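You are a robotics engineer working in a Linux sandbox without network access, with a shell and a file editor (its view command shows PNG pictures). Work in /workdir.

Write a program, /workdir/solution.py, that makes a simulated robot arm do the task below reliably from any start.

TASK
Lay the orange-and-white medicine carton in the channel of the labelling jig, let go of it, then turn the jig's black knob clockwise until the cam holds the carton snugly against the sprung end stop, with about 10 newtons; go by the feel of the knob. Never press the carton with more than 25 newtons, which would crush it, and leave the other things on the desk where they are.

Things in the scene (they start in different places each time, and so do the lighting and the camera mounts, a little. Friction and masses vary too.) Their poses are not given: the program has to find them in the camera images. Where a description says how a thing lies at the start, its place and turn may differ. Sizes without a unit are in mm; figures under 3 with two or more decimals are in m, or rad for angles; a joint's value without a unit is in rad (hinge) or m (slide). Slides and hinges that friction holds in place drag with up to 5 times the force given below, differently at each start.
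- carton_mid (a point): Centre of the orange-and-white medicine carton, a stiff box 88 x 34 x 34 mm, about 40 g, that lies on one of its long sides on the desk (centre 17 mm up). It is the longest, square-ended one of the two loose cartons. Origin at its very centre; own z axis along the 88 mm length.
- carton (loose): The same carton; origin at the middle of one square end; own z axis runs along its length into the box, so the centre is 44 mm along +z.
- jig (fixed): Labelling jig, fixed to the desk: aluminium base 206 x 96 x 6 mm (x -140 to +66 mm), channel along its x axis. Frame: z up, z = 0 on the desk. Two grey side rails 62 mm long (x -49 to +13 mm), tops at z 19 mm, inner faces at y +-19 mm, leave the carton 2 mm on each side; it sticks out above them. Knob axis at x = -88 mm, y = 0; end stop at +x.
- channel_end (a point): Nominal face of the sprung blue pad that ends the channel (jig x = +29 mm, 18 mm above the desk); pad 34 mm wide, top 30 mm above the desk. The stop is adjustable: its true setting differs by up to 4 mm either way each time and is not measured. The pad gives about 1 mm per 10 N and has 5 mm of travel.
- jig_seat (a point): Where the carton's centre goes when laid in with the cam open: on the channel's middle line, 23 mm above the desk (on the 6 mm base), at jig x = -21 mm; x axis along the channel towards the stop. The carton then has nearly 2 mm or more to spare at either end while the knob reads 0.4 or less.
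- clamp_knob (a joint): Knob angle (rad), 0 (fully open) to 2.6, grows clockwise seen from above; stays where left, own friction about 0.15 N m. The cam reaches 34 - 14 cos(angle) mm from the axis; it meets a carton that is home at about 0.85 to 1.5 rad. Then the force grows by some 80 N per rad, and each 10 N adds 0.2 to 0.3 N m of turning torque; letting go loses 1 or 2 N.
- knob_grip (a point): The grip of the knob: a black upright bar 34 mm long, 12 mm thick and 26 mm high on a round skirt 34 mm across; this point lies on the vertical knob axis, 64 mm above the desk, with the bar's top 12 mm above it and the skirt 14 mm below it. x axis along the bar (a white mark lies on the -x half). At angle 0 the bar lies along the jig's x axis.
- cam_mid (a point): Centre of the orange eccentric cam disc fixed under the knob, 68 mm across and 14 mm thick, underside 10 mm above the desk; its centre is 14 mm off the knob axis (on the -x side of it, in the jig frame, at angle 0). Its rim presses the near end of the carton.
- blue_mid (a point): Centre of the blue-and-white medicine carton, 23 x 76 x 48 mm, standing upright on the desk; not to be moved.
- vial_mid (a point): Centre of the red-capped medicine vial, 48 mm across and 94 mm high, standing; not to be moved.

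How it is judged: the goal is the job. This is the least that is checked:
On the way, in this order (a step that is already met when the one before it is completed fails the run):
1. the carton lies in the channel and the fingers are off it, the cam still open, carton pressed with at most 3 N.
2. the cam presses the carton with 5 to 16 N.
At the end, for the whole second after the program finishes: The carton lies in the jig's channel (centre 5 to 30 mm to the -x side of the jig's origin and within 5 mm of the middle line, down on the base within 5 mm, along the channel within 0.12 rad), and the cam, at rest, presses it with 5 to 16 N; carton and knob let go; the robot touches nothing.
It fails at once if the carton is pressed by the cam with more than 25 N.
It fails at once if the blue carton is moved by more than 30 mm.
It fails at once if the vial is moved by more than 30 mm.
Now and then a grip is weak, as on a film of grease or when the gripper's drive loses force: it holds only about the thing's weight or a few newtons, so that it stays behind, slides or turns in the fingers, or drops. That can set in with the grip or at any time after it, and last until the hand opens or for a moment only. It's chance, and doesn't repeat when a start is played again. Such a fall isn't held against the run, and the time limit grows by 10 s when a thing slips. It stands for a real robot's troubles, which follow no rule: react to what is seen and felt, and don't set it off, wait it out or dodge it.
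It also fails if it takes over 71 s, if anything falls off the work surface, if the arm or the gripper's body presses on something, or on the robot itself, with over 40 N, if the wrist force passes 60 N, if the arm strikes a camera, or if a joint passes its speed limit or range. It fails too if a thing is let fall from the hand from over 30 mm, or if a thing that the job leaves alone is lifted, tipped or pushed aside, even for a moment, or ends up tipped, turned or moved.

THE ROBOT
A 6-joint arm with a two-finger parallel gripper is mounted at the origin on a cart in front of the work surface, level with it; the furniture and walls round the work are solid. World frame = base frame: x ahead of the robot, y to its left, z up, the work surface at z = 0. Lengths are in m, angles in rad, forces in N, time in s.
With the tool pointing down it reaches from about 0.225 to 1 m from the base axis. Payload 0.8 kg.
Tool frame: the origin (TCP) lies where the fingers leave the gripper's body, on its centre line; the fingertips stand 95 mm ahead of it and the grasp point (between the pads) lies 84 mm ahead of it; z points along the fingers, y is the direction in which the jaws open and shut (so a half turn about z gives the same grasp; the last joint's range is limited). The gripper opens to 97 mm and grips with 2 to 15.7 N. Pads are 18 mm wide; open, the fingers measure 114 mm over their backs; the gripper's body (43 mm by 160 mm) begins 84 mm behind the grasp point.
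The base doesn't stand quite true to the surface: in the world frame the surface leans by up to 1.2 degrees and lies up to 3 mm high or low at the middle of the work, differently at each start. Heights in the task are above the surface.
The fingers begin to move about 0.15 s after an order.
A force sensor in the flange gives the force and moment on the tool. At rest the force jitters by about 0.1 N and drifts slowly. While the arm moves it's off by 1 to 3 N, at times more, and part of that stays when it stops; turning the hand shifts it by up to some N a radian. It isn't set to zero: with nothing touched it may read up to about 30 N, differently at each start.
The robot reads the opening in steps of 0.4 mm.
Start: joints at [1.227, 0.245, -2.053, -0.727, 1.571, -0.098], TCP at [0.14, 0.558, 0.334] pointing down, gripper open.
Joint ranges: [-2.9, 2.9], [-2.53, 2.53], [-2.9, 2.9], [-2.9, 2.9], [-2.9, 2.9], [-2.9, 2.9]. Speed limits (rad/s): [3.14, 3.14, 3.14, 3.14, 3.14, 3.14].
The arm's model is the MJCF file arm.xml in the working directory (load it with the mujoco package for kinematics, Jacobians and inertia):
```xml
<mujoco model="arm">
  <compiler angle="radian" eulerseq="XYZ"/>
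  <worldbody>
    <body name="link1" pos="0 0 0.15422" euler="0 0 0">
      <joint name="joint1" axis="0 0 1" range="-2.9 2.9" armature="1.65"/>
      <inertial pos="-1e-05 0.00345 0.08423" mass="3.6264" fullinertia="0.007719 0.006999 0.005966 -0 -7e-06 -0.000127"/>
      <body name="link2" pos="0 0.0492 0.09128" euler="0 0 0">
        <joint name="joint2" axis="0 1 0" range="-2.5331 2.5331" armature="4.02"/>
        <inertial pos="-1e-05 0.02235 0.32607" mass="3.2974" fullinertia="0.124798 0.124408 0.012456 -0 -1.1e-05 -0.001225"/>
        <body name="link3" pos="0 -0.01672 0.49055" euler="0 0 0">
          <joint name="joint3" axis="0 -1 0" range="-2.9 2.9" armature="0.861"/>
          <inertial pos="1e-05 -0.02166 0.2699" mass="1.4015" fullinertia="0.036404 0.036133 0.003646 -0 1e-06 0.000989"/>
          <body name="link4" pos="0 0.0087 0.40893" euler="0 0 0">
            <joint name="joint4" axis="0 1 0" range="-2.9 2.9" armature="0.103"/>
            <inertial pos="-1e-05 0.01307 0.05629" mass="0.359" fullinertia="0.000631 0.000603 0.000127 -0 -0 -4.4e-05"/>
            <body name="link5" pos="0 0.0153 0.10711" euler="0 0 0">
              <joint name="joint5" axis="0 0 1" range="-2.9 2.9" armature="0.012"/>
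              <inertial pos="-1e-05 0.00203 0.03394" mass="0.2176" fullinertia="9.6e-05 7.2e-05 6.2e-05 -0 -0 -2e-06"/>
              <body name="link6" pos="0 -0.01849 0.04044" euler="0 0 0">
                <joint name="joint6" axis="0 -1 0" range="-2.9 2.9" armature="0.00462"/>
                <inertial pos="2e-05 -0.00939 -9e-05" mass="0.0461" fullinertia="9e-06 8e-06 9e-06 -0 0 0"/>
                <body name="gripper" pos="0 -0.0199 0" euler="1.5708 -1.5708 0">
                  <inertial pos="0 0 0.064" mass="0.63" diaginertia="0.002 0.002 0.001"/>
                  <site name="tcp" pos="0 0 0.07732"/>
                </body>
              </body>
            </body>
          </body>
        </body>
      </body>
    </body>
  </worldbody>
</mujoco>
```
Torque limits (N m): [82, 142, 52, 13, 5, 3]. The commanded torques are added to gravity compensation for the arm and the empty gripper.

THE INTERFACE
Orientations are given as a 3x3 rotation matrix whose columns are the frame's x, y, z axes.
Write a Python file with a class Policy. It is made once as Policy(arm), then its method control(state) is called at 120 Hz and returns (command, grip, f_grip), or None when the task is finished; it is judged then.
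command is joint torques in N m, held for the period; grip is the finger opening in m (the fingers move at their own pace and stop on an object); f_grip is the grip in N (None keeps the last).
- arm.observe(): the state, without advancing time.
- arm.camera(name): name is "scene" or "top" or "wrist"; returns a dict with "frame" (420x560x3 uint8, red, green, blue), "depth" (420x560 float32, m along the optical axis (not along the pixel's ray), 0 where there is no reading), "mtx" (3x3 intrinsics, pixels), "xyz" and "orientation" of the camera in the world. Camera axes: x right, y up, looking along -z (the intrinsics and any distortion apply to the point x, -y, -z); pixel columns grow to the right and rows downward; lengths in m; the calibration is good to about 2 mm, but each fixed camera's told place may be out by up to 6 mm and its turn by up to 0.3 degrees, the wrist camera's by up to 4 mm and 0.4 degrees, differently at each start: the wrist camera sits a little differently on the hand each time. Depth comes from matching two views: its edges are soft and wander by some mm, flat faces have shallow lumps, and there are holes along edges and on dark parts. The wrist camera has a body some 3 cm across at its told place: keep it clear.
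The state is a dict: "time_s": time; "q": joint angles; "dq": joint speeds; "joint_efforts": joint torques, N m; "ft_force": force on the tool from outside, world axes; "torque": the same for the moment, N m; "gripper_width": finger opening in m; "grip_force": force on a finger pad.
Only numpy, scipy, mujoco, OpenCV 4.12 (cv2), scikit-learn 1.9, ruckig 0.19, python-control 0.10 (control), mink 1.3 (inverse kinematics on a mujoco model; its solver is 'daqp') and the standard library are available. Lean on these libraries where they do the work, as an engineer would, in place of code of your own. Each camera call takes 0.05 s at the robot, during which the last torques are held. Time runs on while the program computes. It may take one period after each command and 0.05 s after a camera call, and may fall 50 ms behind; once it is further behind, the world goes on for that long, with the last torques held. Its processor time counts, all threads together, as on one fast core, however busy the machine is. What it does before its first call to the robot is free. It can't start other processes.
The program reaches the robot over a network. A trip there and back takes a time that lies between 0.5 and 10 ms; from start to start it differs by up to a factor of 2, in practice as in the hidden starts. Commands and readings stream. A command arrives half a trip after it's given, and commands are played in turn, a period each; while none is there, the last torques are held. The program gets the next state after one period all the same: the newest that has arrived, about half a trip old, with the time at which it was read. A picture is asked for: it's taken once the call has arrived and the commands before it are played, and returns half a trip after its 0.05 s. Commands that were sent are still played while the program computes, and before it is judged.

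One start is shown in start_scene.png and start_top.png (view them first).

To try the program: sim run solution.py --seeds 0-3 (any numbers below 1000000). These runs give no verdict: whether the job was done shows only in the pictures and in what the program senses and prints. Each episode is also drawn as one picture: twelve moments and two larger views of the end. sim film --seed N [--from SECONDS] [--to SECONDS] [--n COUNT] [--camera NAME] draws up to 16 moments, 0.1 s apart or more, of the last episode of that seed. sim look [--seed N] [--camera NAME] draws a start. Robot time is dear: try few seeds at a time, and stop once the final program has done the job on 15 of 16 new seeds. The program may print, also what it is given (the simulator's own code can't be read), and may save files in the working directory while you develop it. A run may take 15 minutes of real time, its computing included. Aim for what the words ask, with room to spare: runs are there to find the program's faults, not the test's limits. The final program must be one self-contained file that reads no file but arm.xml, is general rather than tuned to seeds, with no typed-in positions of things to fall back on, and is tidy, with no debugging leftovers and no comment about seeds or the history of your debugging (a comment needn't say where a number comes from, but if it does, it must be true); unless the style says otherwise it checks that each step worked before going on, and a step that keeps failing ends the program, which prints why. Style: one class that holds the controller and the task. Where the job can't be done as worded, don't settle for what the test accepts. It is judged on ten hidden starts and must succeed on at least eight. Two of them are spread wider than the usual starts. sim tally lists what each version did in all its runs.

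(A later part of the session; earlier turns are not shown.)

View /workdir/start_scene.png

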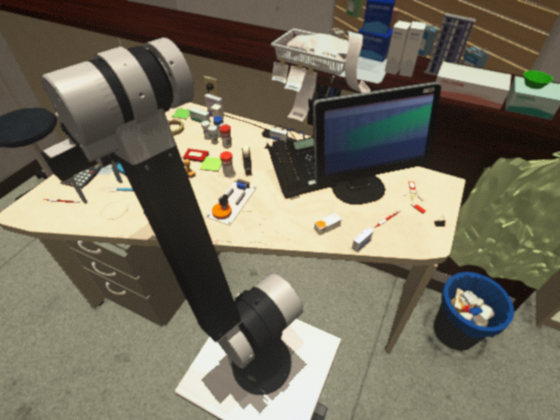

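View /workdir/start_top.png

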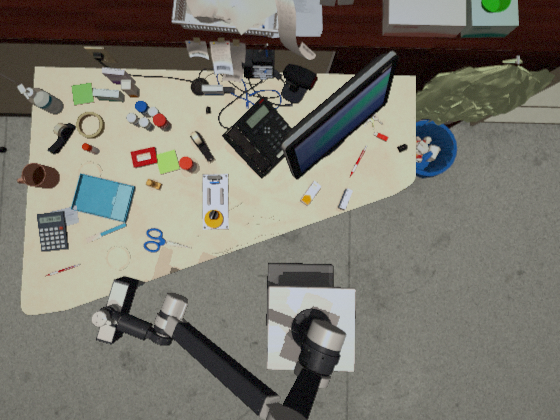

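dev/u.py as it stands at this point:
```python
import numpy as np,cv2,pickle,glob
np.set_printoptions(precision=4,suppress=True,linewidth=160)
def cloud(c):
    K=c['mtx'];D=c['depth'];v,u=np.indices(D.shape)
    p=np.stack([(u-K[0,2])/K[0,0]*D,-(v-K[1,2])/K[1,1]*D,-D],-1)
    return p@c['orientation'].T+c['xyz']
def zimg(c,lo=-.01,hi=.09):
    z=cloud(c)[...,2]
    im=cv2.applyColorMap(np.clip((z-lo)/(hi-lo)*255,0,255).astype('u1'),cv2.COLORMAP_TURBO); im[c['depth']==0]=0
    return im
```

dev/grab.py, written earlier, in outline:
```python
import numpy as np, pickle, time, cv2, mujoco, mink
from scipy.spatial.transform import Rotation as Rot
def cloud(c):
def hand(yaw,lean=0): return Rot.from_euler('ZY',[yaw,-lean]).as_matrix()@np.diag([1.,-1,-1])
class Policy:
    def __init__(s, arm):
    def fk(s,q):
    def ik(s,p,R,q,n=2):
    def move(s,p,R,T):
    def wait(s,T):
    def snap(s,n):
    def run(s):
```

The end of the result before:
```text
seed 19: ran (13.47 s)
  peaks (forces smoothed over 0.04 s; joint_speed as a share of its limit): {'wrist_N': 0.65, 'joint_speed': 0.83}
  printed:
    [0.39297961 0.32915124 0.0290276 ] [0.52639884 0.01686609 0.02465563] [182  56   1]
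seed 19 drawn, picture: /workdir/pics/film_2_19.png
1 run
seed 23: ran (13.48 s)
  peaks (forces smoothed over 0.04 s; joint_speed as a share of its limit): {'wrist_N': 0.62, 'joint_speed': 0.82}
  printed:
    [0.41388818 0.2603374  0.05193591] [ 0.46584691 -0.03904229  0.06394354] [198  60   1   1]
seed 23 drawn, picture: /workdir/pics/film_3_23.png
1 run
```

```bash
cd /workdir; cat > dev/v1.py <<'E'
from u import *
import matplotlib; matplotlib.use('Agg'); import matplotlib.pyplot as plt
fs=sorted(glob.glob('dev/g*.pkl'));rows=[]
for f in fs:
    pics,L=pickle.load(open(f,'rb'))
    p=[pics[i] for i in(3,4,6,7)]
    rows+=[np.hstack([c['frame'][...,::-1] for c in p]),np.hstack([zimg(c) for c in p])]
    for c in pics[2:]:
        g,R=c['pose'];print(R.T@(c['xyz']-g),(R.T@c['orientation']).ravel())
cv2.imwrite('m.png',np.vstack(rows))
fig,ax=plt.subplots(6,4,figsize=(20,13))
for j in range(6):
    ax[j,0].plot(L[:,0],1e3*(L[:,1+j]-L[:,7+j]));ax[j,1].plot(L[:,13+j],L[:,19+j]-L[:,31+j],'.',ms=2);ax[j,2].plot(L[:,0],L[:,25+j]);ax[j,3].plot(L[:,0],L[:,19+j]);ax[j,3].plot(L[:,0],L[:,31+j])
plt.tight_layout();plt.savefig('p.png',dpi=90)
E
python dev/v1.py
```

View /workdir/m.png

View /workdir/p.png

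```text
[ 0.0782 -0.0032 -0.1409] [ 0.0004  0.9569  0.2904  1.     -0.0003 -0.0006 -0.0005  0.2904 -0.9569]
[ 0.0782 -0.0032 -0.1409] [ 0.0004  0.9569  0.2904  1.     -0.0003 -0.0006 -0.0005  0.2904 -0.9569]
[ 0.0782 -0.0032 -0.1409] [ 0.0005  0.9569  0.2904  1.     -0.0003 -0.0006 -0.0005  0.2904 -0.9569]
[ 0.0782 -0.0032 -0.1409] [ 0.0005  0.9569  0.2904  1.     -0.0003 -0.0007 -0.0006  0.2904 -0.9569]
[ 0.0782 -0.0032 -0.1409] [ 0.0005  0.9569  0.2904  1.     -0.0003 -0.0007 -0.0005  0.2904 -0.9569]
[ 0.0782 -0.0032 -0.1409] [ 0.0004  0.9569  0.2904  1.     -0.0003 -0.0006 -0.0005  0.2904 -0.9569]
[ 0.0782 -0.0032 -0.1409] [ 0.0004  0.9569  0.2904  1.     -0.0003 -0.0006 -0.0005  0.2904 -0.9569]
[ 0.0782 -0.0032 -0.1409] [ 0.0005  0.9569  0.2904  1.     -0.0003 -0.0007 -0.0005  0.2904 -0.9569]
[ 0.0783 -0.0032 -0.1409] [ 0.0005  0.9569  0.2904  1.     -0.0003 -0.0007 -0.0005  0.2904 -0.9569]
[ 0.0783 -0.0032 -0.1409] [ 0.0004  0.9569  0.2904  1.     -0.0003 -0.0006 -0.0005  0.2904 -0.9569]
[ 0.0782 -0.0032 -0.1409] [ 0.0004  0.9569  0.2904  1.     -0.0003 -0.0007 -0.0006  0.2904 -0.9569]
[ 0.0782 -0.0032 -0.1409] [ 0.0004  0.9569  0.2904  1.     -0.0003 -0.0006 -0.0005  0.2904 -0.9569]
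```

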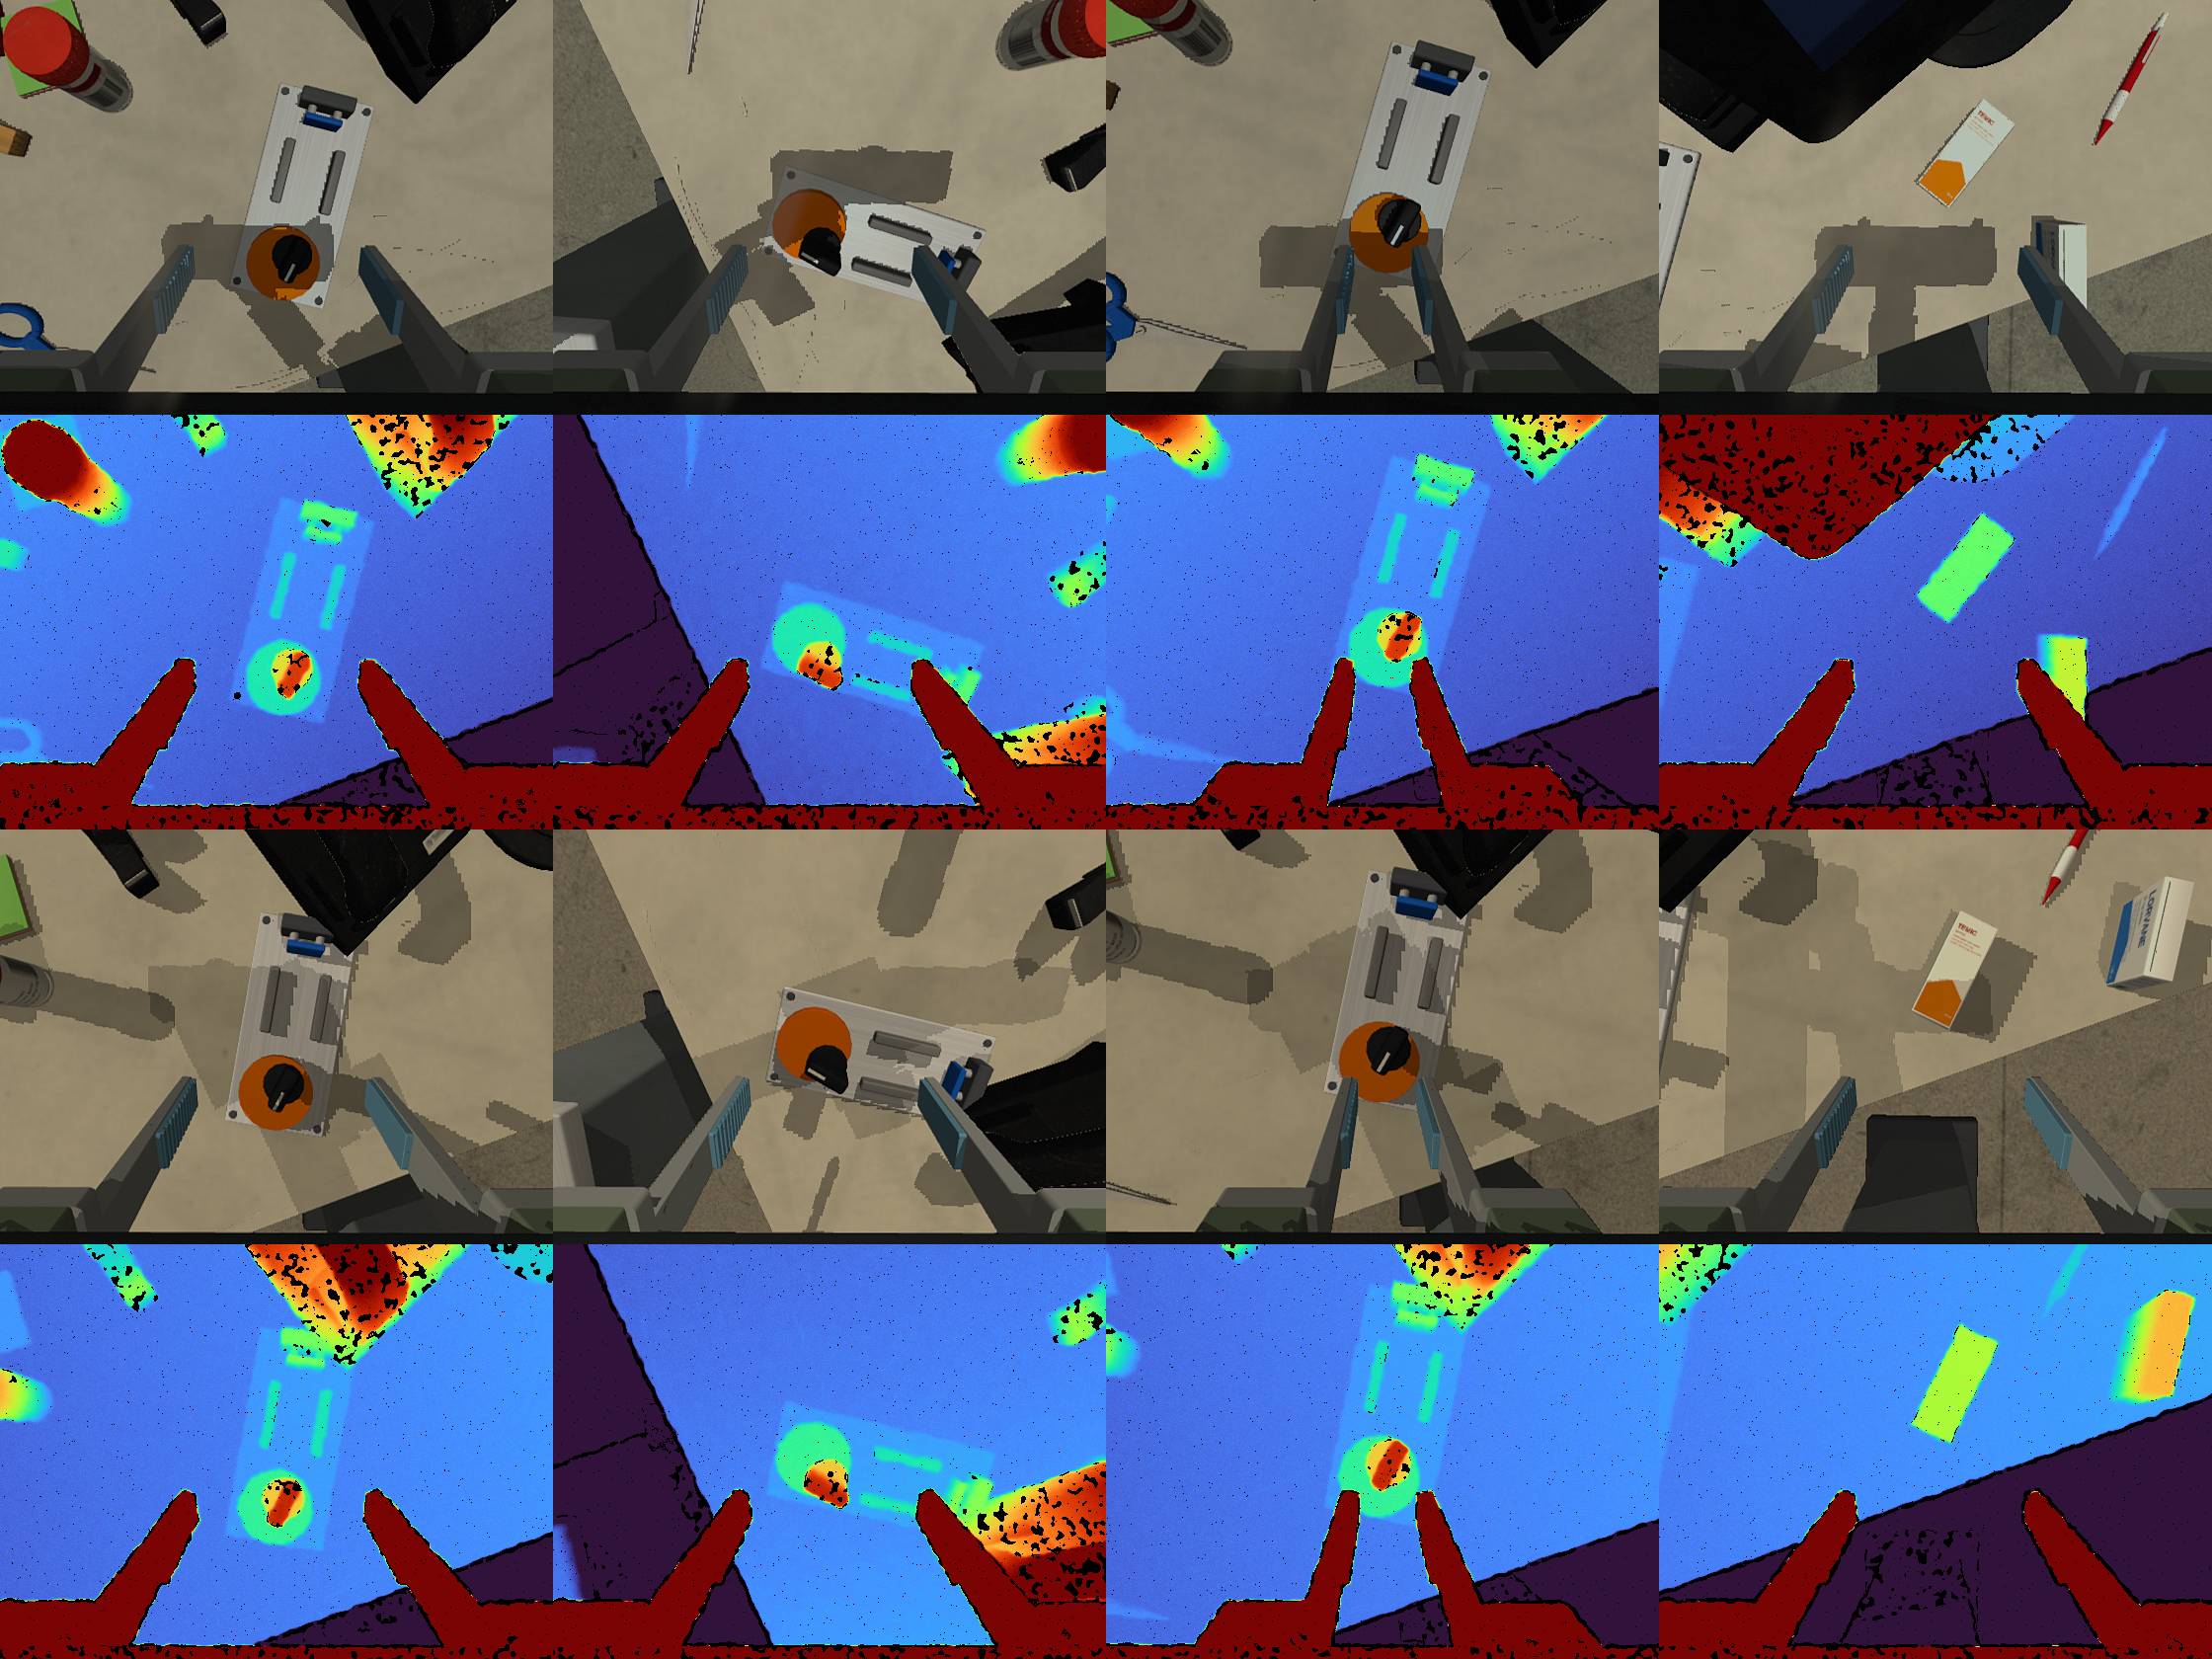

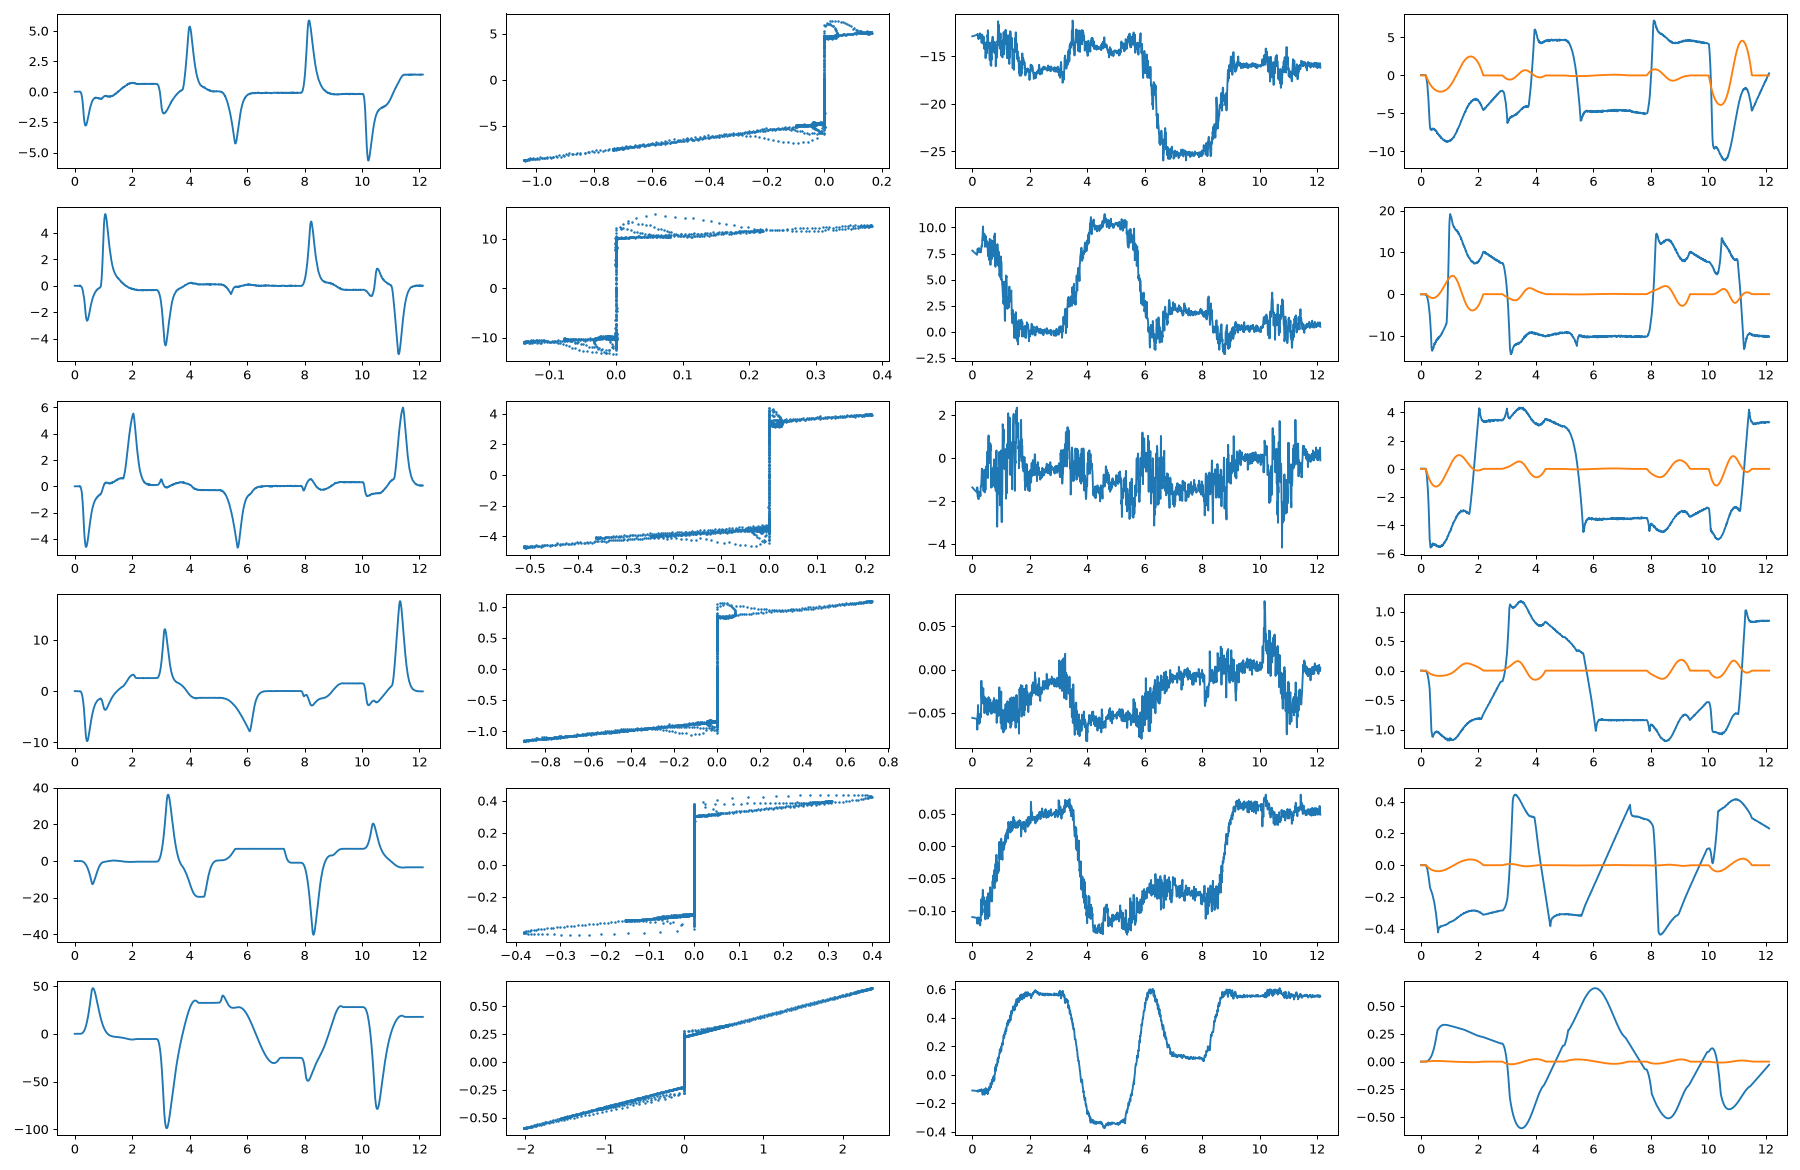

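```bash
cd /workdir; cat > dev/v2.py <<'E'
from u import *
import matplotlib; matplotlib.use('Agg'); import matplotlib.pyplot as plt
import mujoco
m=mujoco.MjModel.from_xml_path('arm.xml');d=mujoco.MjData(m)
fs=sorted(glob.glob('dev/g*.pkl'));rows=[]
fig,ax=plt.subplots(4,6,figsize=(22,14))
for i,f in enumerate(fs):
    pics,L=pickle.load(open(f,'rb'))
    Rs=[]
    for q in L[:,7:13]:
        d.qpos[:]=q;mujoco.mj_kinematics(m,d);Rs.append(d.site_xmat[0].reshape(3,3).copy())
    Rs=np.array(Rs);F=np.einsum('nji,nj->ni',Rs,L[:,25:28]);T=np.einsum('nji,nj->ni',Rs,L[:,28:31])
    yaw=np.arctan2(Rs[:,1,0],Rs[:,0,0])
    ax[i,0].plot(L[:,12],F,'.',ms=1);ax[i,1].plot(L[:,12],T,'.',ms=1);ax[i,2].plot(yaw,T,'.',ms=1);ax[i,3].plot(L[:,0],T);ax[i,4].plot(L[:,0],L[:,42]-L[:,24]);ax[i,5].plot(L[:,0],L[:,12])
    for j in range(6):
        v=L[:,13+j];k=abs(v)>.03;print(np.linalg.lstsq(np.c_[np.sign(v),v][k],(L[:,19+j]-L[:,31+j])[k])[0],end='')
    print(np.unique(np.round(np.diff(L[:,0]),4),return_counts=True))
    for j,n in enumerate((3,6)):
        c=pics[n];g,R=c['pose'];P=(cloud(c)-g)@R;k=(c['depth']>0)&(P[...,2]<.03);p=P[k]*1e3;col=c['frame'][k]/255*1.5
        print(c['w'])
        for a,(x,y,z) in enumerate([(1,2,0),(0,2,1),(1,0,2)]):
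            A=ax[2+i,3*j+a];A.scatter(p[:,x],p[:,y],c=p[:,z],s=1,cmap='turbo');A.set_aspect('equal');A.grid()
plt.tight_layout();plt.savefig('p.png',dpi=90)
E
python dev/v2.py
```

View /workdir/p.png

```text
[4.7528 3.7121][10.5607  4.8942][3.5079 2.1679][0.8613 0.3047][0.3124 0.2903][0.2316 0.1807](array([0.0083, 0.0084, 0.0583, 0.0584, 0.0666, 0.1667]), array([936, 468,   2,   1,   1,   1]))
0.096471
0.034142
[4.7505 3.7414][10.4844  5.183 ][3.4825 2.1885][0.8591 0.3122][0.3118 0.2907][0.2315 0.1807](array([0.0083, 0.0084, 0.0584, 0.0666, 0.1667]), array([936, 468,   2,   2,   1]))
0.096471
0.034142
```

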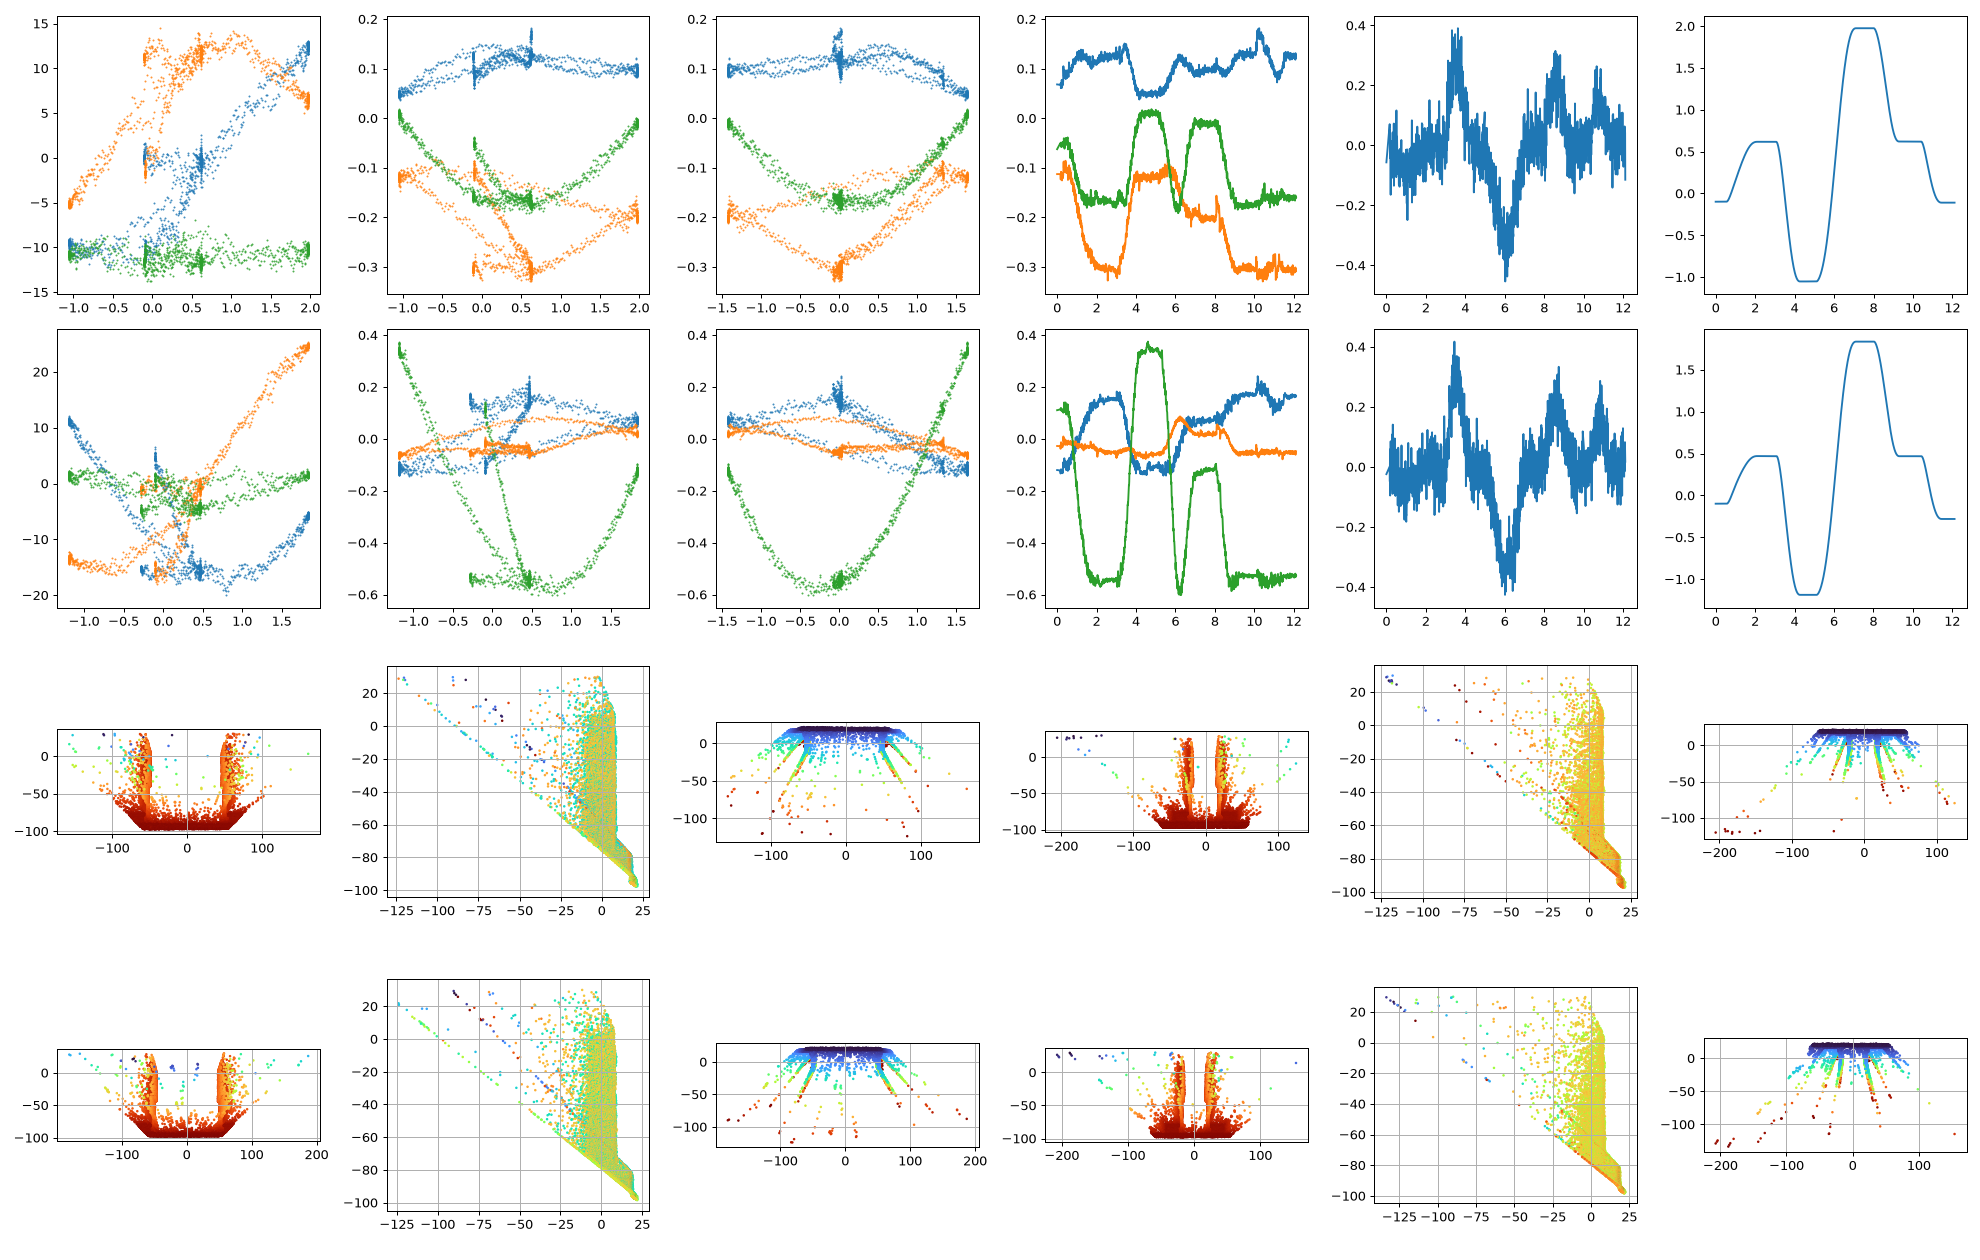

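```bash
cd /workdir; cat > dev/v3.py <<'E'
from u import *
import matplotlib; matplotlib.use('Agg'); import matplotlib.pyplot as plt
fs=sorted(glob.glob('dev/g*.pkl'));rows=[]
fig,ax=plt.subplots(2,5,figsize=(22,16))
for i,f in enumerate(fs):
    pics,L=pickle.load(open(f,'rb'))
    for n in (3,4,5,6):
        c=pics[n];g,R=c['pose'];P=(cloud(c)-g)@R;k=(c['depth']>0)&(P[...,2]<.03)
        k=cv2.erode(k.astype('u1'),np.ones((5,5)))>0
        p=P[k]*1e3;col=np.clip(c['frame'][k]/255*2,0,1)
        if n in(3,6):
          j=int(n==6)
          A=ax[i,2*j];A.scatter(p[:,1],p[:,2],c=col,s=1);A.set_aspect('equal');A.grid();A.set_xlim(-70,70);A.set_ylim(-100,30)
          A=ax[i,2*j+1];A.scatter(p[:,0],p[:,2],c=col,s=1);A.set_aspect('equal');A.grid();A.set_xlim(-25,25);A.set_ylim(-100,30)
    c=pics[3];ax[i,4].imshow(np.clip(c['frame'][230:420,100:230]/255*2,0,1))
plt.tight_layout();plt.savefig('p.png',dpi=90)
fig,ax=plt.subplots(2,4,figsize=(22,16))
for i,f in enumerate(fs):
    pics,L=pickle.load(open(f,'rb'))
    for j,n in enumerate((3,4,5,6)):
        c=pics[n];P=cloud(c);g=pics[3]['pose'][0];k=(c['depth']>0)&(P[...,2]<.1)&(abs(P[...,1]-g[1])<.09)&(abs(P[...,0]-g[0]-.02)<.14)
        p=P[k]*1e3;A=ax[i,j];A.scatter(-p[:,1],p[:,0],c=p[:,2],s=4,cmap='turbo',vmin=-5,vmax=85);A.set_aspect('equal');A.grid()
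plt.tight_layout();plt.savefig('m.png',dpi=90)
E
python dev/v3.py
```

View /workdir/p.png

View /workdir/m.png

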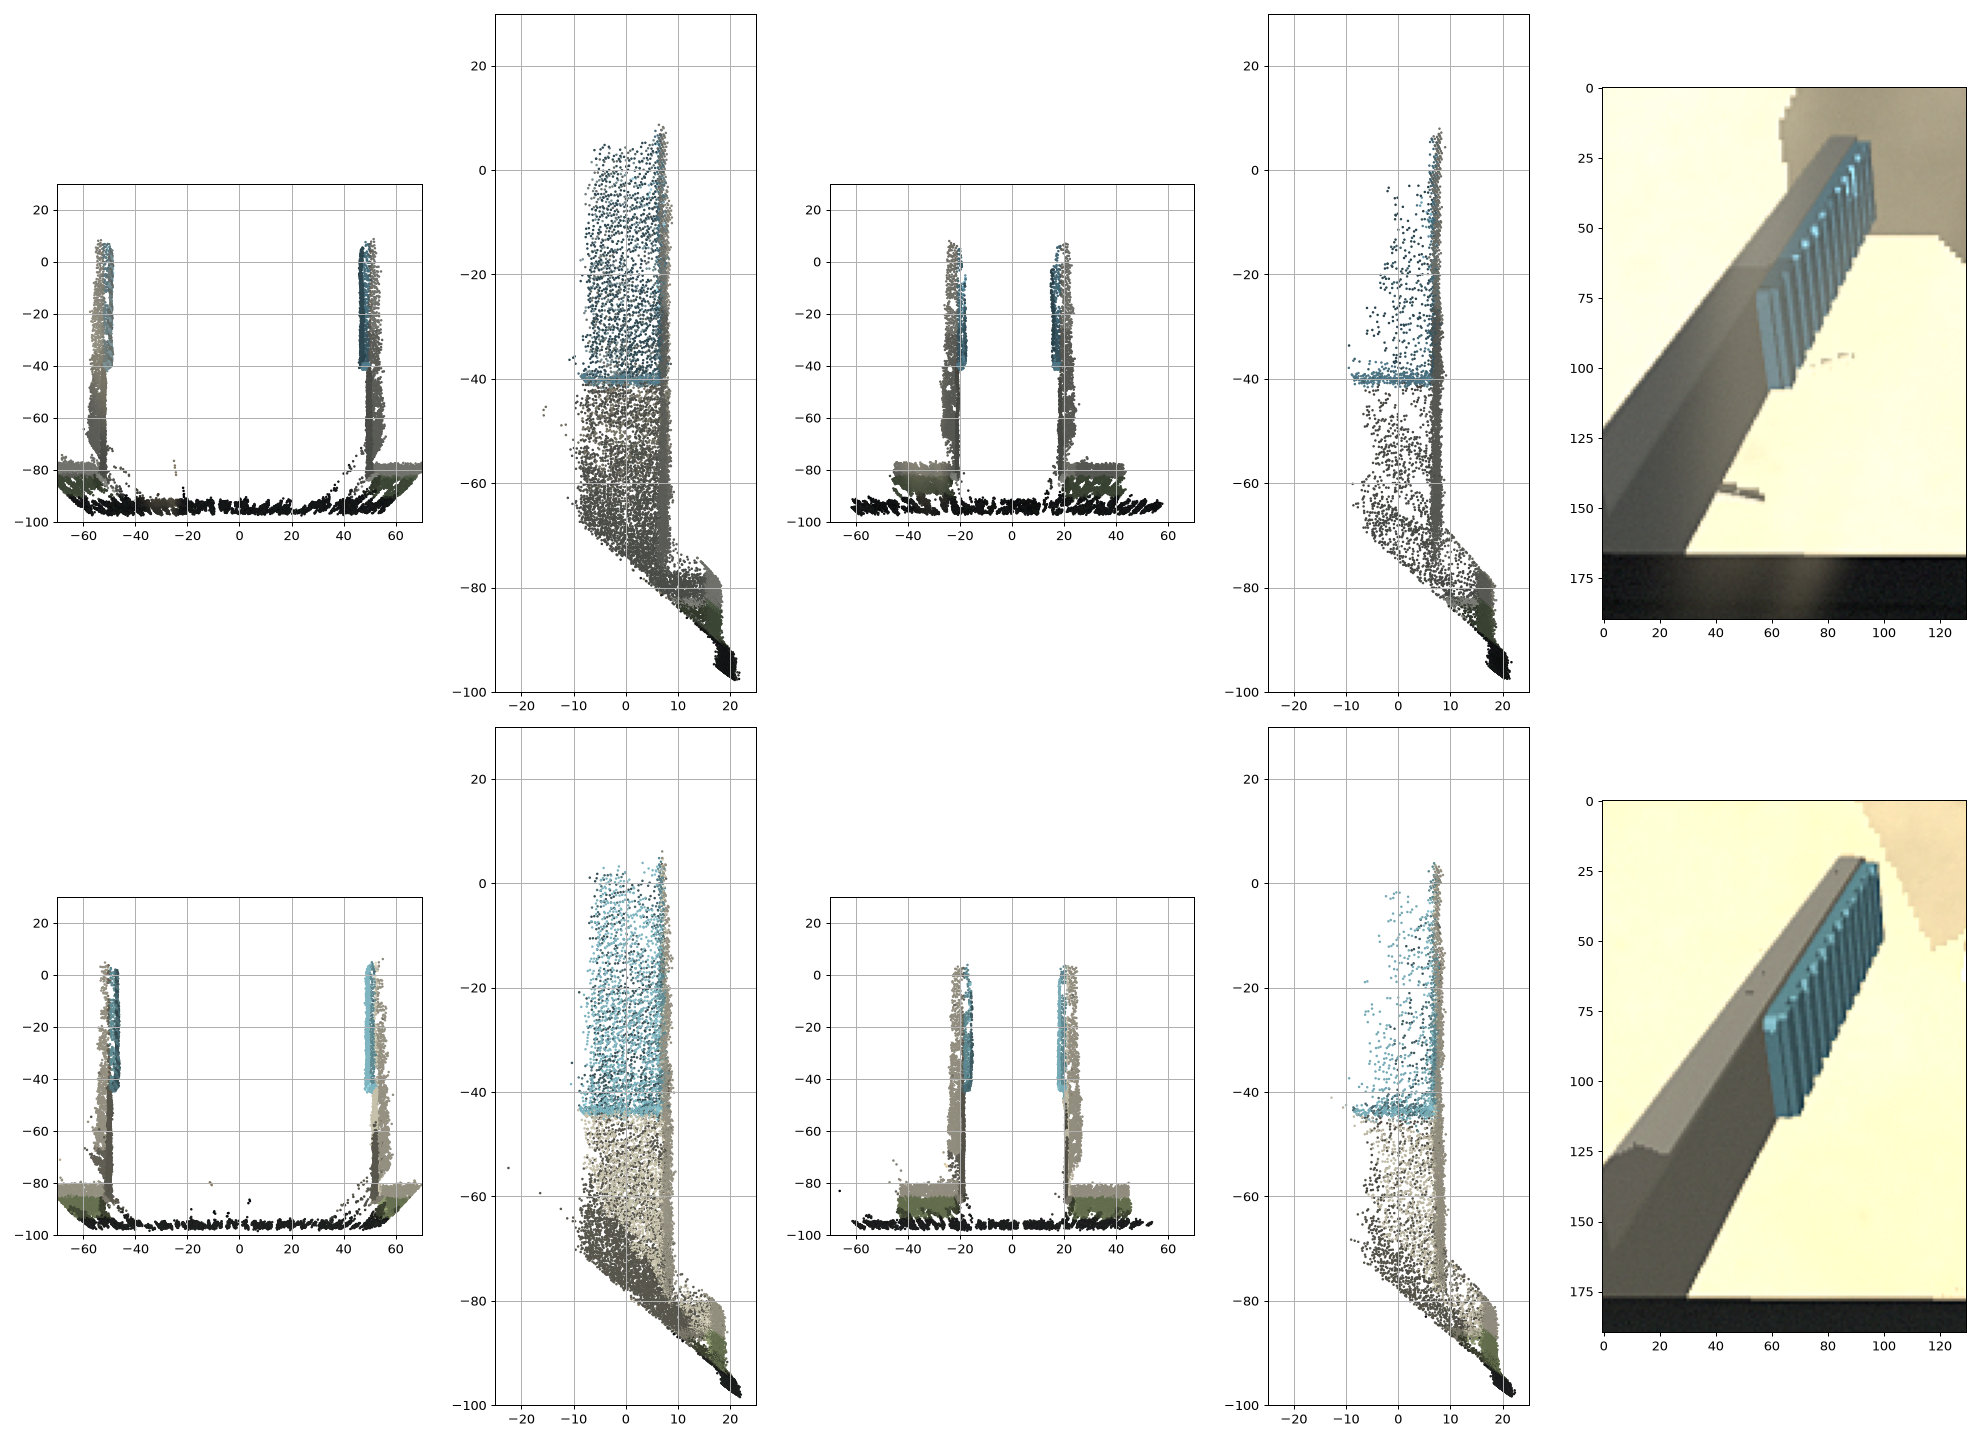

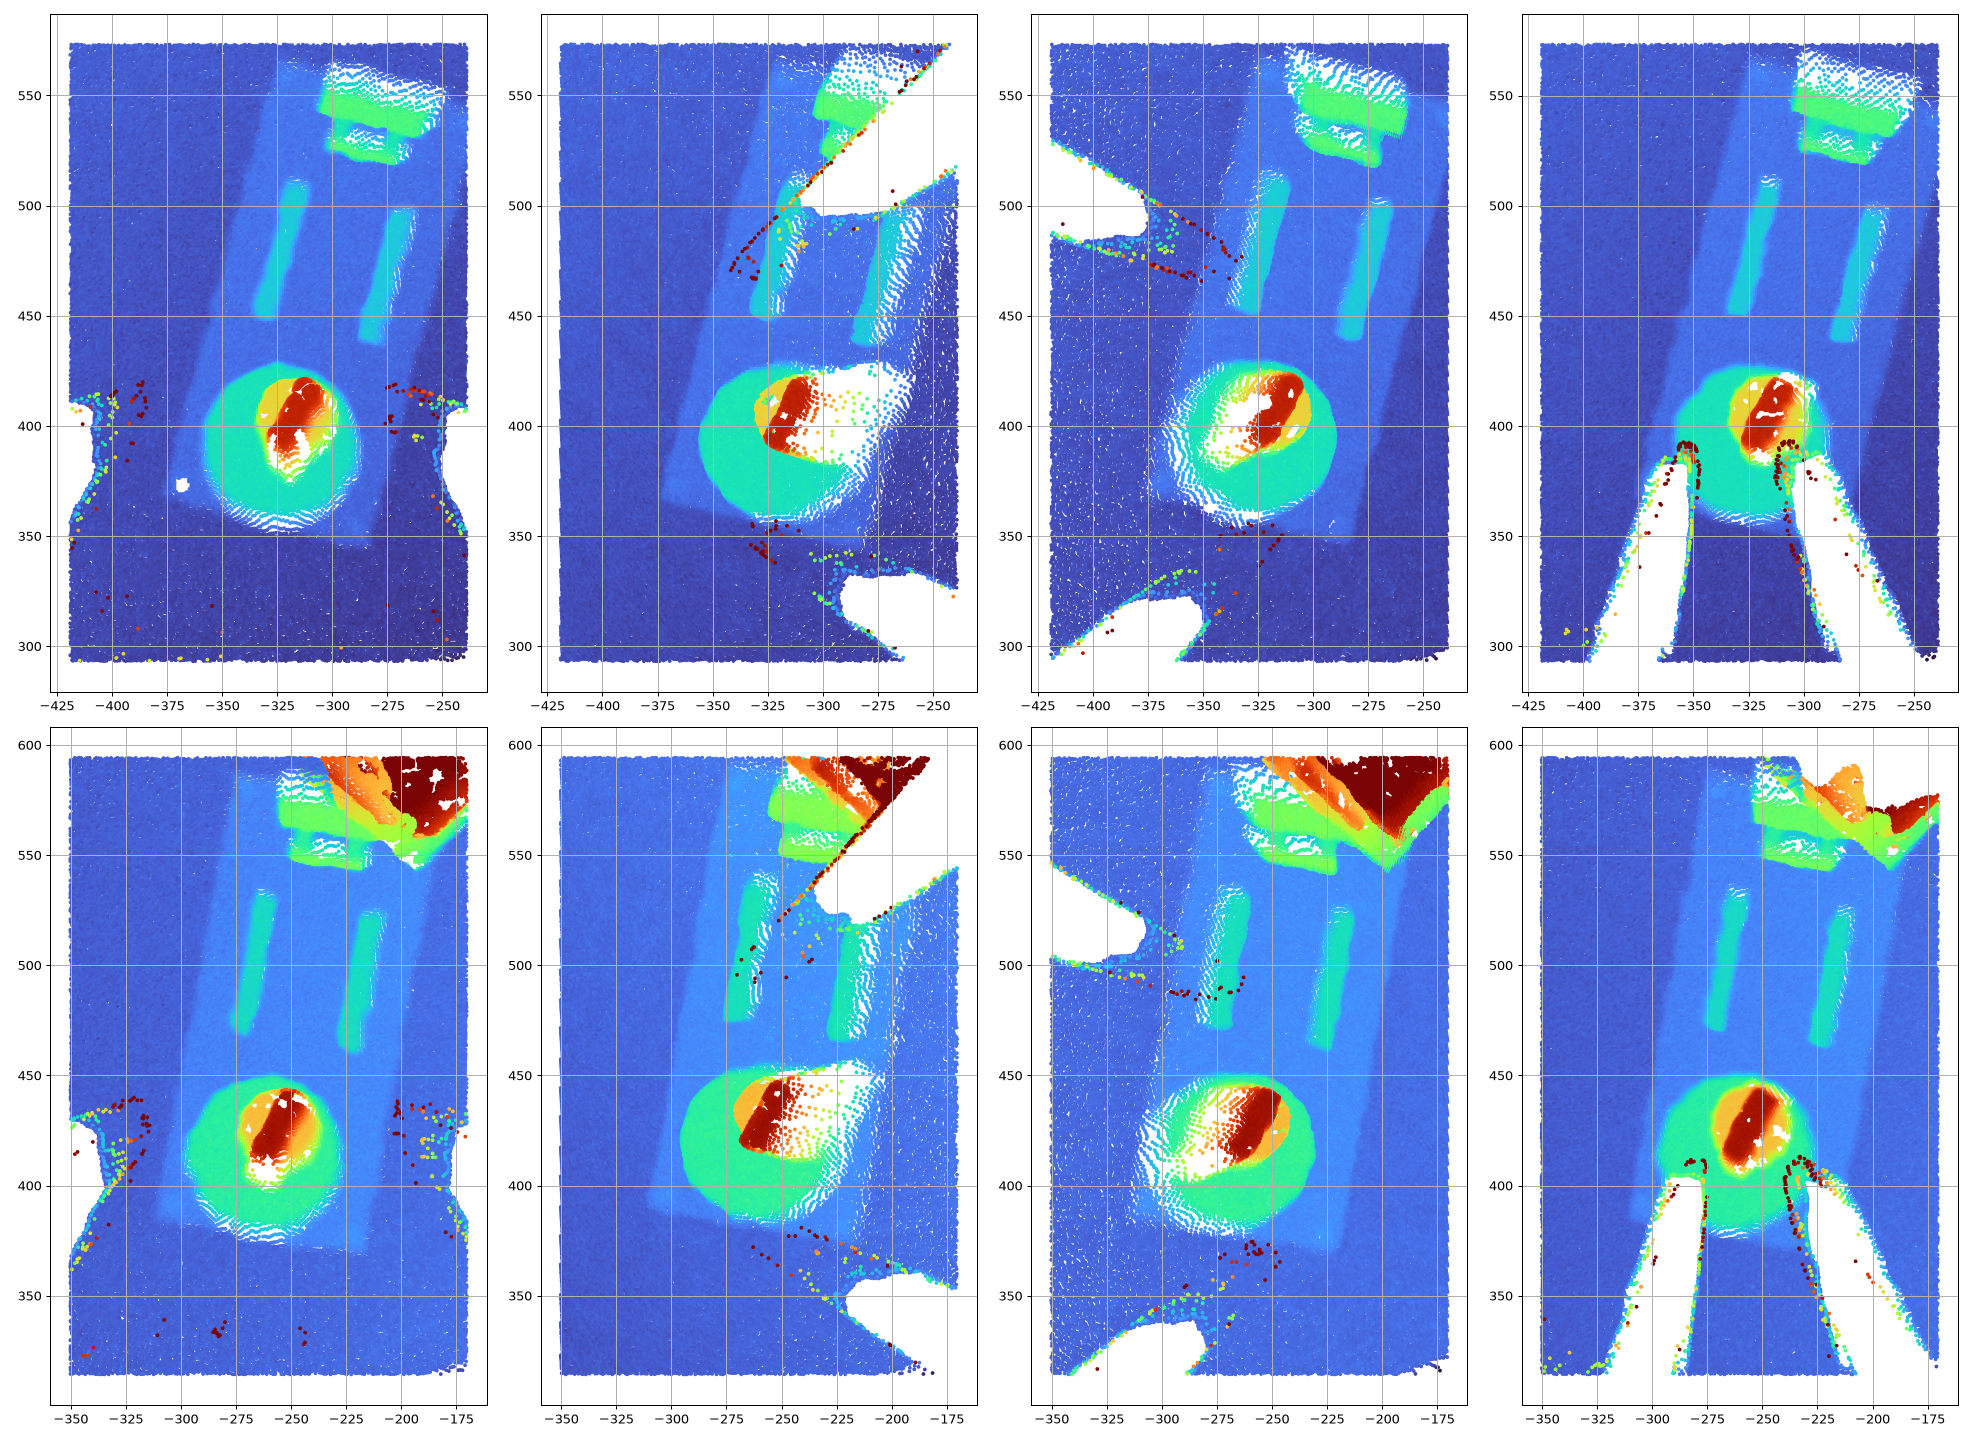

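```bash
cd /workdir; cat > dev/servo.py <<'E'
import numpy as np, mujoco, collections
from grab import *
np.set_printoptions(precision=2,suppress=True,linewidth=160)
FC=np.array([4.6,10.2,3.4,.84,.305,.23]);FV=np.array([3.9,5.5,2.3,.33,.29,.18])
def trial(kp,kd,ki,ff,delay,lam,v0,fs=1.,wr=(0,0,0)):
    m=mujoco.MjModel.from_xml_path('arm.xml');m.opt.gravity[:]=0;m.opt.timestep=DT/8;m.dof_damping[:]=FV;m.opt.noslip_iterations=3;d=mujoco.MjData(m)
    m.dof_solimp[:,:2]=.999;m.dof_solref[:,0]=.003
    s=Policy(None);q=np.array([1.227, 0.245, -2.053, -0.727, 1.571, -0.098]);d.qpos[:]=q;s.qd=q.copy();res=[]
    def run():
        for p,R,T in [((.42,.3,.13),hand(0,.3),2),((.45,0,.12),hand(-.5,.3),1.5),((.5,.02,.03),hand(-.5,.3),1.2),((.5,.02,.09),hand(-.5,.3),.8),((.46,.3,.09),hand(.2,.3),1.6),((.46,.301,.06),hand(.21,.3),.6),((.46,.301,.03),hand(.21,.3),1.5)]:
            mx=0
            for _ in s.move(np.array(p),R,T):
                mx=max(mx,np.linalg.norm(s.fk(d.qpos.copy())[0]-s.fk(s.qd)[0]-0*np.array(p)) if 0 else np.linalg.norm(s.fk(d.qpos.copy())[0]-s.fk(qp[0])[0]));yield
            yield from s.wait(.3)
            res.append([mx*1e3,1e3*np.linalg.norm(s.fk(d.qpos.copy())[0]-p),1e3*abs(d.qpos[5]-s.qd[5]),1e3*abs(d.qvel).max()])
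    qp=[q];g=run();I=np.zeros(6);vp=np.zeros(6);buf=collections.deque([np.zeros(6)]*delay);M=np.zeros((6,6))
    while 1:
        q0=s.qd.copy();qp[0]=q0
        try: next(g)
        except StopIteration: break
        v=(s.qd-q0)/DT;a=(v-vp)/DT;vp=v
        s.d.qpos[:]=d.qpos;s.d.qvel[:]=v;mujoco.mj_forward(s.m,s.d);mujoco.mj_fullM(s.m,s.d,M)
        e=q0-d.qpos-v*.005;ev=v-d.qvel-np.random.randn(6)*5e-4
        u=kp*M@e+np.r_[0,0,0,wr]*e
        I=np.clip(I+ki*u*DT,-.5*FC,.5*FC)
        tau=M@(a+kd*ev)+u+I+FV*v+ff*FC*np.clip((v+lam*e)/v0,-1,1)
        for i in range(8):
            buf.append(tau);d.qfrc_applied[:]=buf.popleft();m.dof_frictionloss[:]=fs*FC*(1+.22*(abs(d.qvel)<.002));mujoco.mj_step(m,d)
    r=np.array(res);print((kp,kd,ki,ff,delay,lam,v0,fs,wr),'\n  track',r[:,0],'end',r[:,1],'q6',r[:,2].max(),'v',r[:,3].max())
for dl,fs in((3,1),(16,1),(16,.85),(10,1.2)):
  trial(600,36,4,.9,dl,10,.005,fs,(30,12,5))
  trial(700,36,6,.9,dl,15,.004,fs,(50,20,8))
E
python dev/servo.py
```

```text
(600, 36, 4, 0.9, 3, 10, 0.005, 1, (30, 12, 5)) 
  track [2.09 2.11 0.95 0.88 1.97 0.7  0.55] end [0.18 0.25 0.09 0.14 0.11 0.24 0.28] q6 0.2570187111105571 v 0.19674911365841705
(700, 36, 6, 0.9, 3, 15, 0.004, 1, (50, 20, 8)) 
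  track [2.01 2.1  0.94 0.88 1.85 0.68 0.52] end [0.09 0.17 0.09 0.1  0.09 0.05 0.14] q6 0.6392179416825905 v 9.843794087433406e-06
(600, 36, 4, 0.9, 16, 10, 0.005, 1, (30, 12, 5)) 
  track [2.05 2.14 1.03 1.04 2.19 0.83 0.52] end [0.25 0.23 0.32 0.35 0.09 0.32 0.36] q6 0.6291026203029126 v 8.717769563843143e-06
(700, 36, 6, 0.9, 16, 15, 0.004, 1, (50, 20, 8)) 
  track [2.25 2.5  1.1  1.03 2.21 0.74 0.71] end [0.15 0.29 0.1  0.06 0.08 0.28 0.44] q6 3.1905356668044393 v 0.1351934773606759
(600, 36, 4, 0.9, 16, 10, 0.005, 0.85, (30, 12, 5)) 
  track [2.02 2.25 1.07 0.9  1.82 0.64 0.43] end [0.1  0.13 0.15 0.18 0.08 0.18 0.19] q6 0.48244412598563713 v 31.772697582685062
(700, 36, 6, 0.9, 16, 15, 0.004, 0.85, (50, 20, 8)) 
  track [2.21 2.59 1.36 1.43 2.44 1.11 1.49] end [0.18 0.57 0.07 0.96 0.7  0.5  1.27] q6 1.196766351923062 v 297.1748757667486
(600, 36, 4, 0.9, 10, 10, 0.005, 1.2, (30, 12, 5)) 
  track [2.12 2.   1.32 1.95 2.91 1.56 0.62] end [0.14 0.25 0.09 0.19 0.11 0.07 0.19] q6 0.34055459839910096 v 1.1665934291889542e-05
(700, 36, 6, 0.9, 10, 15, 0.004, 1.2, (50, 20, 8)) 
  track [2.05 2.19 1.02 1.57 2.03 1.29 0.49] end [0.1  0.15 0.26 0.23 0.09 0.24 0.21] q6 1.0208471108510975 v 1.3715978957226957e-05
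```

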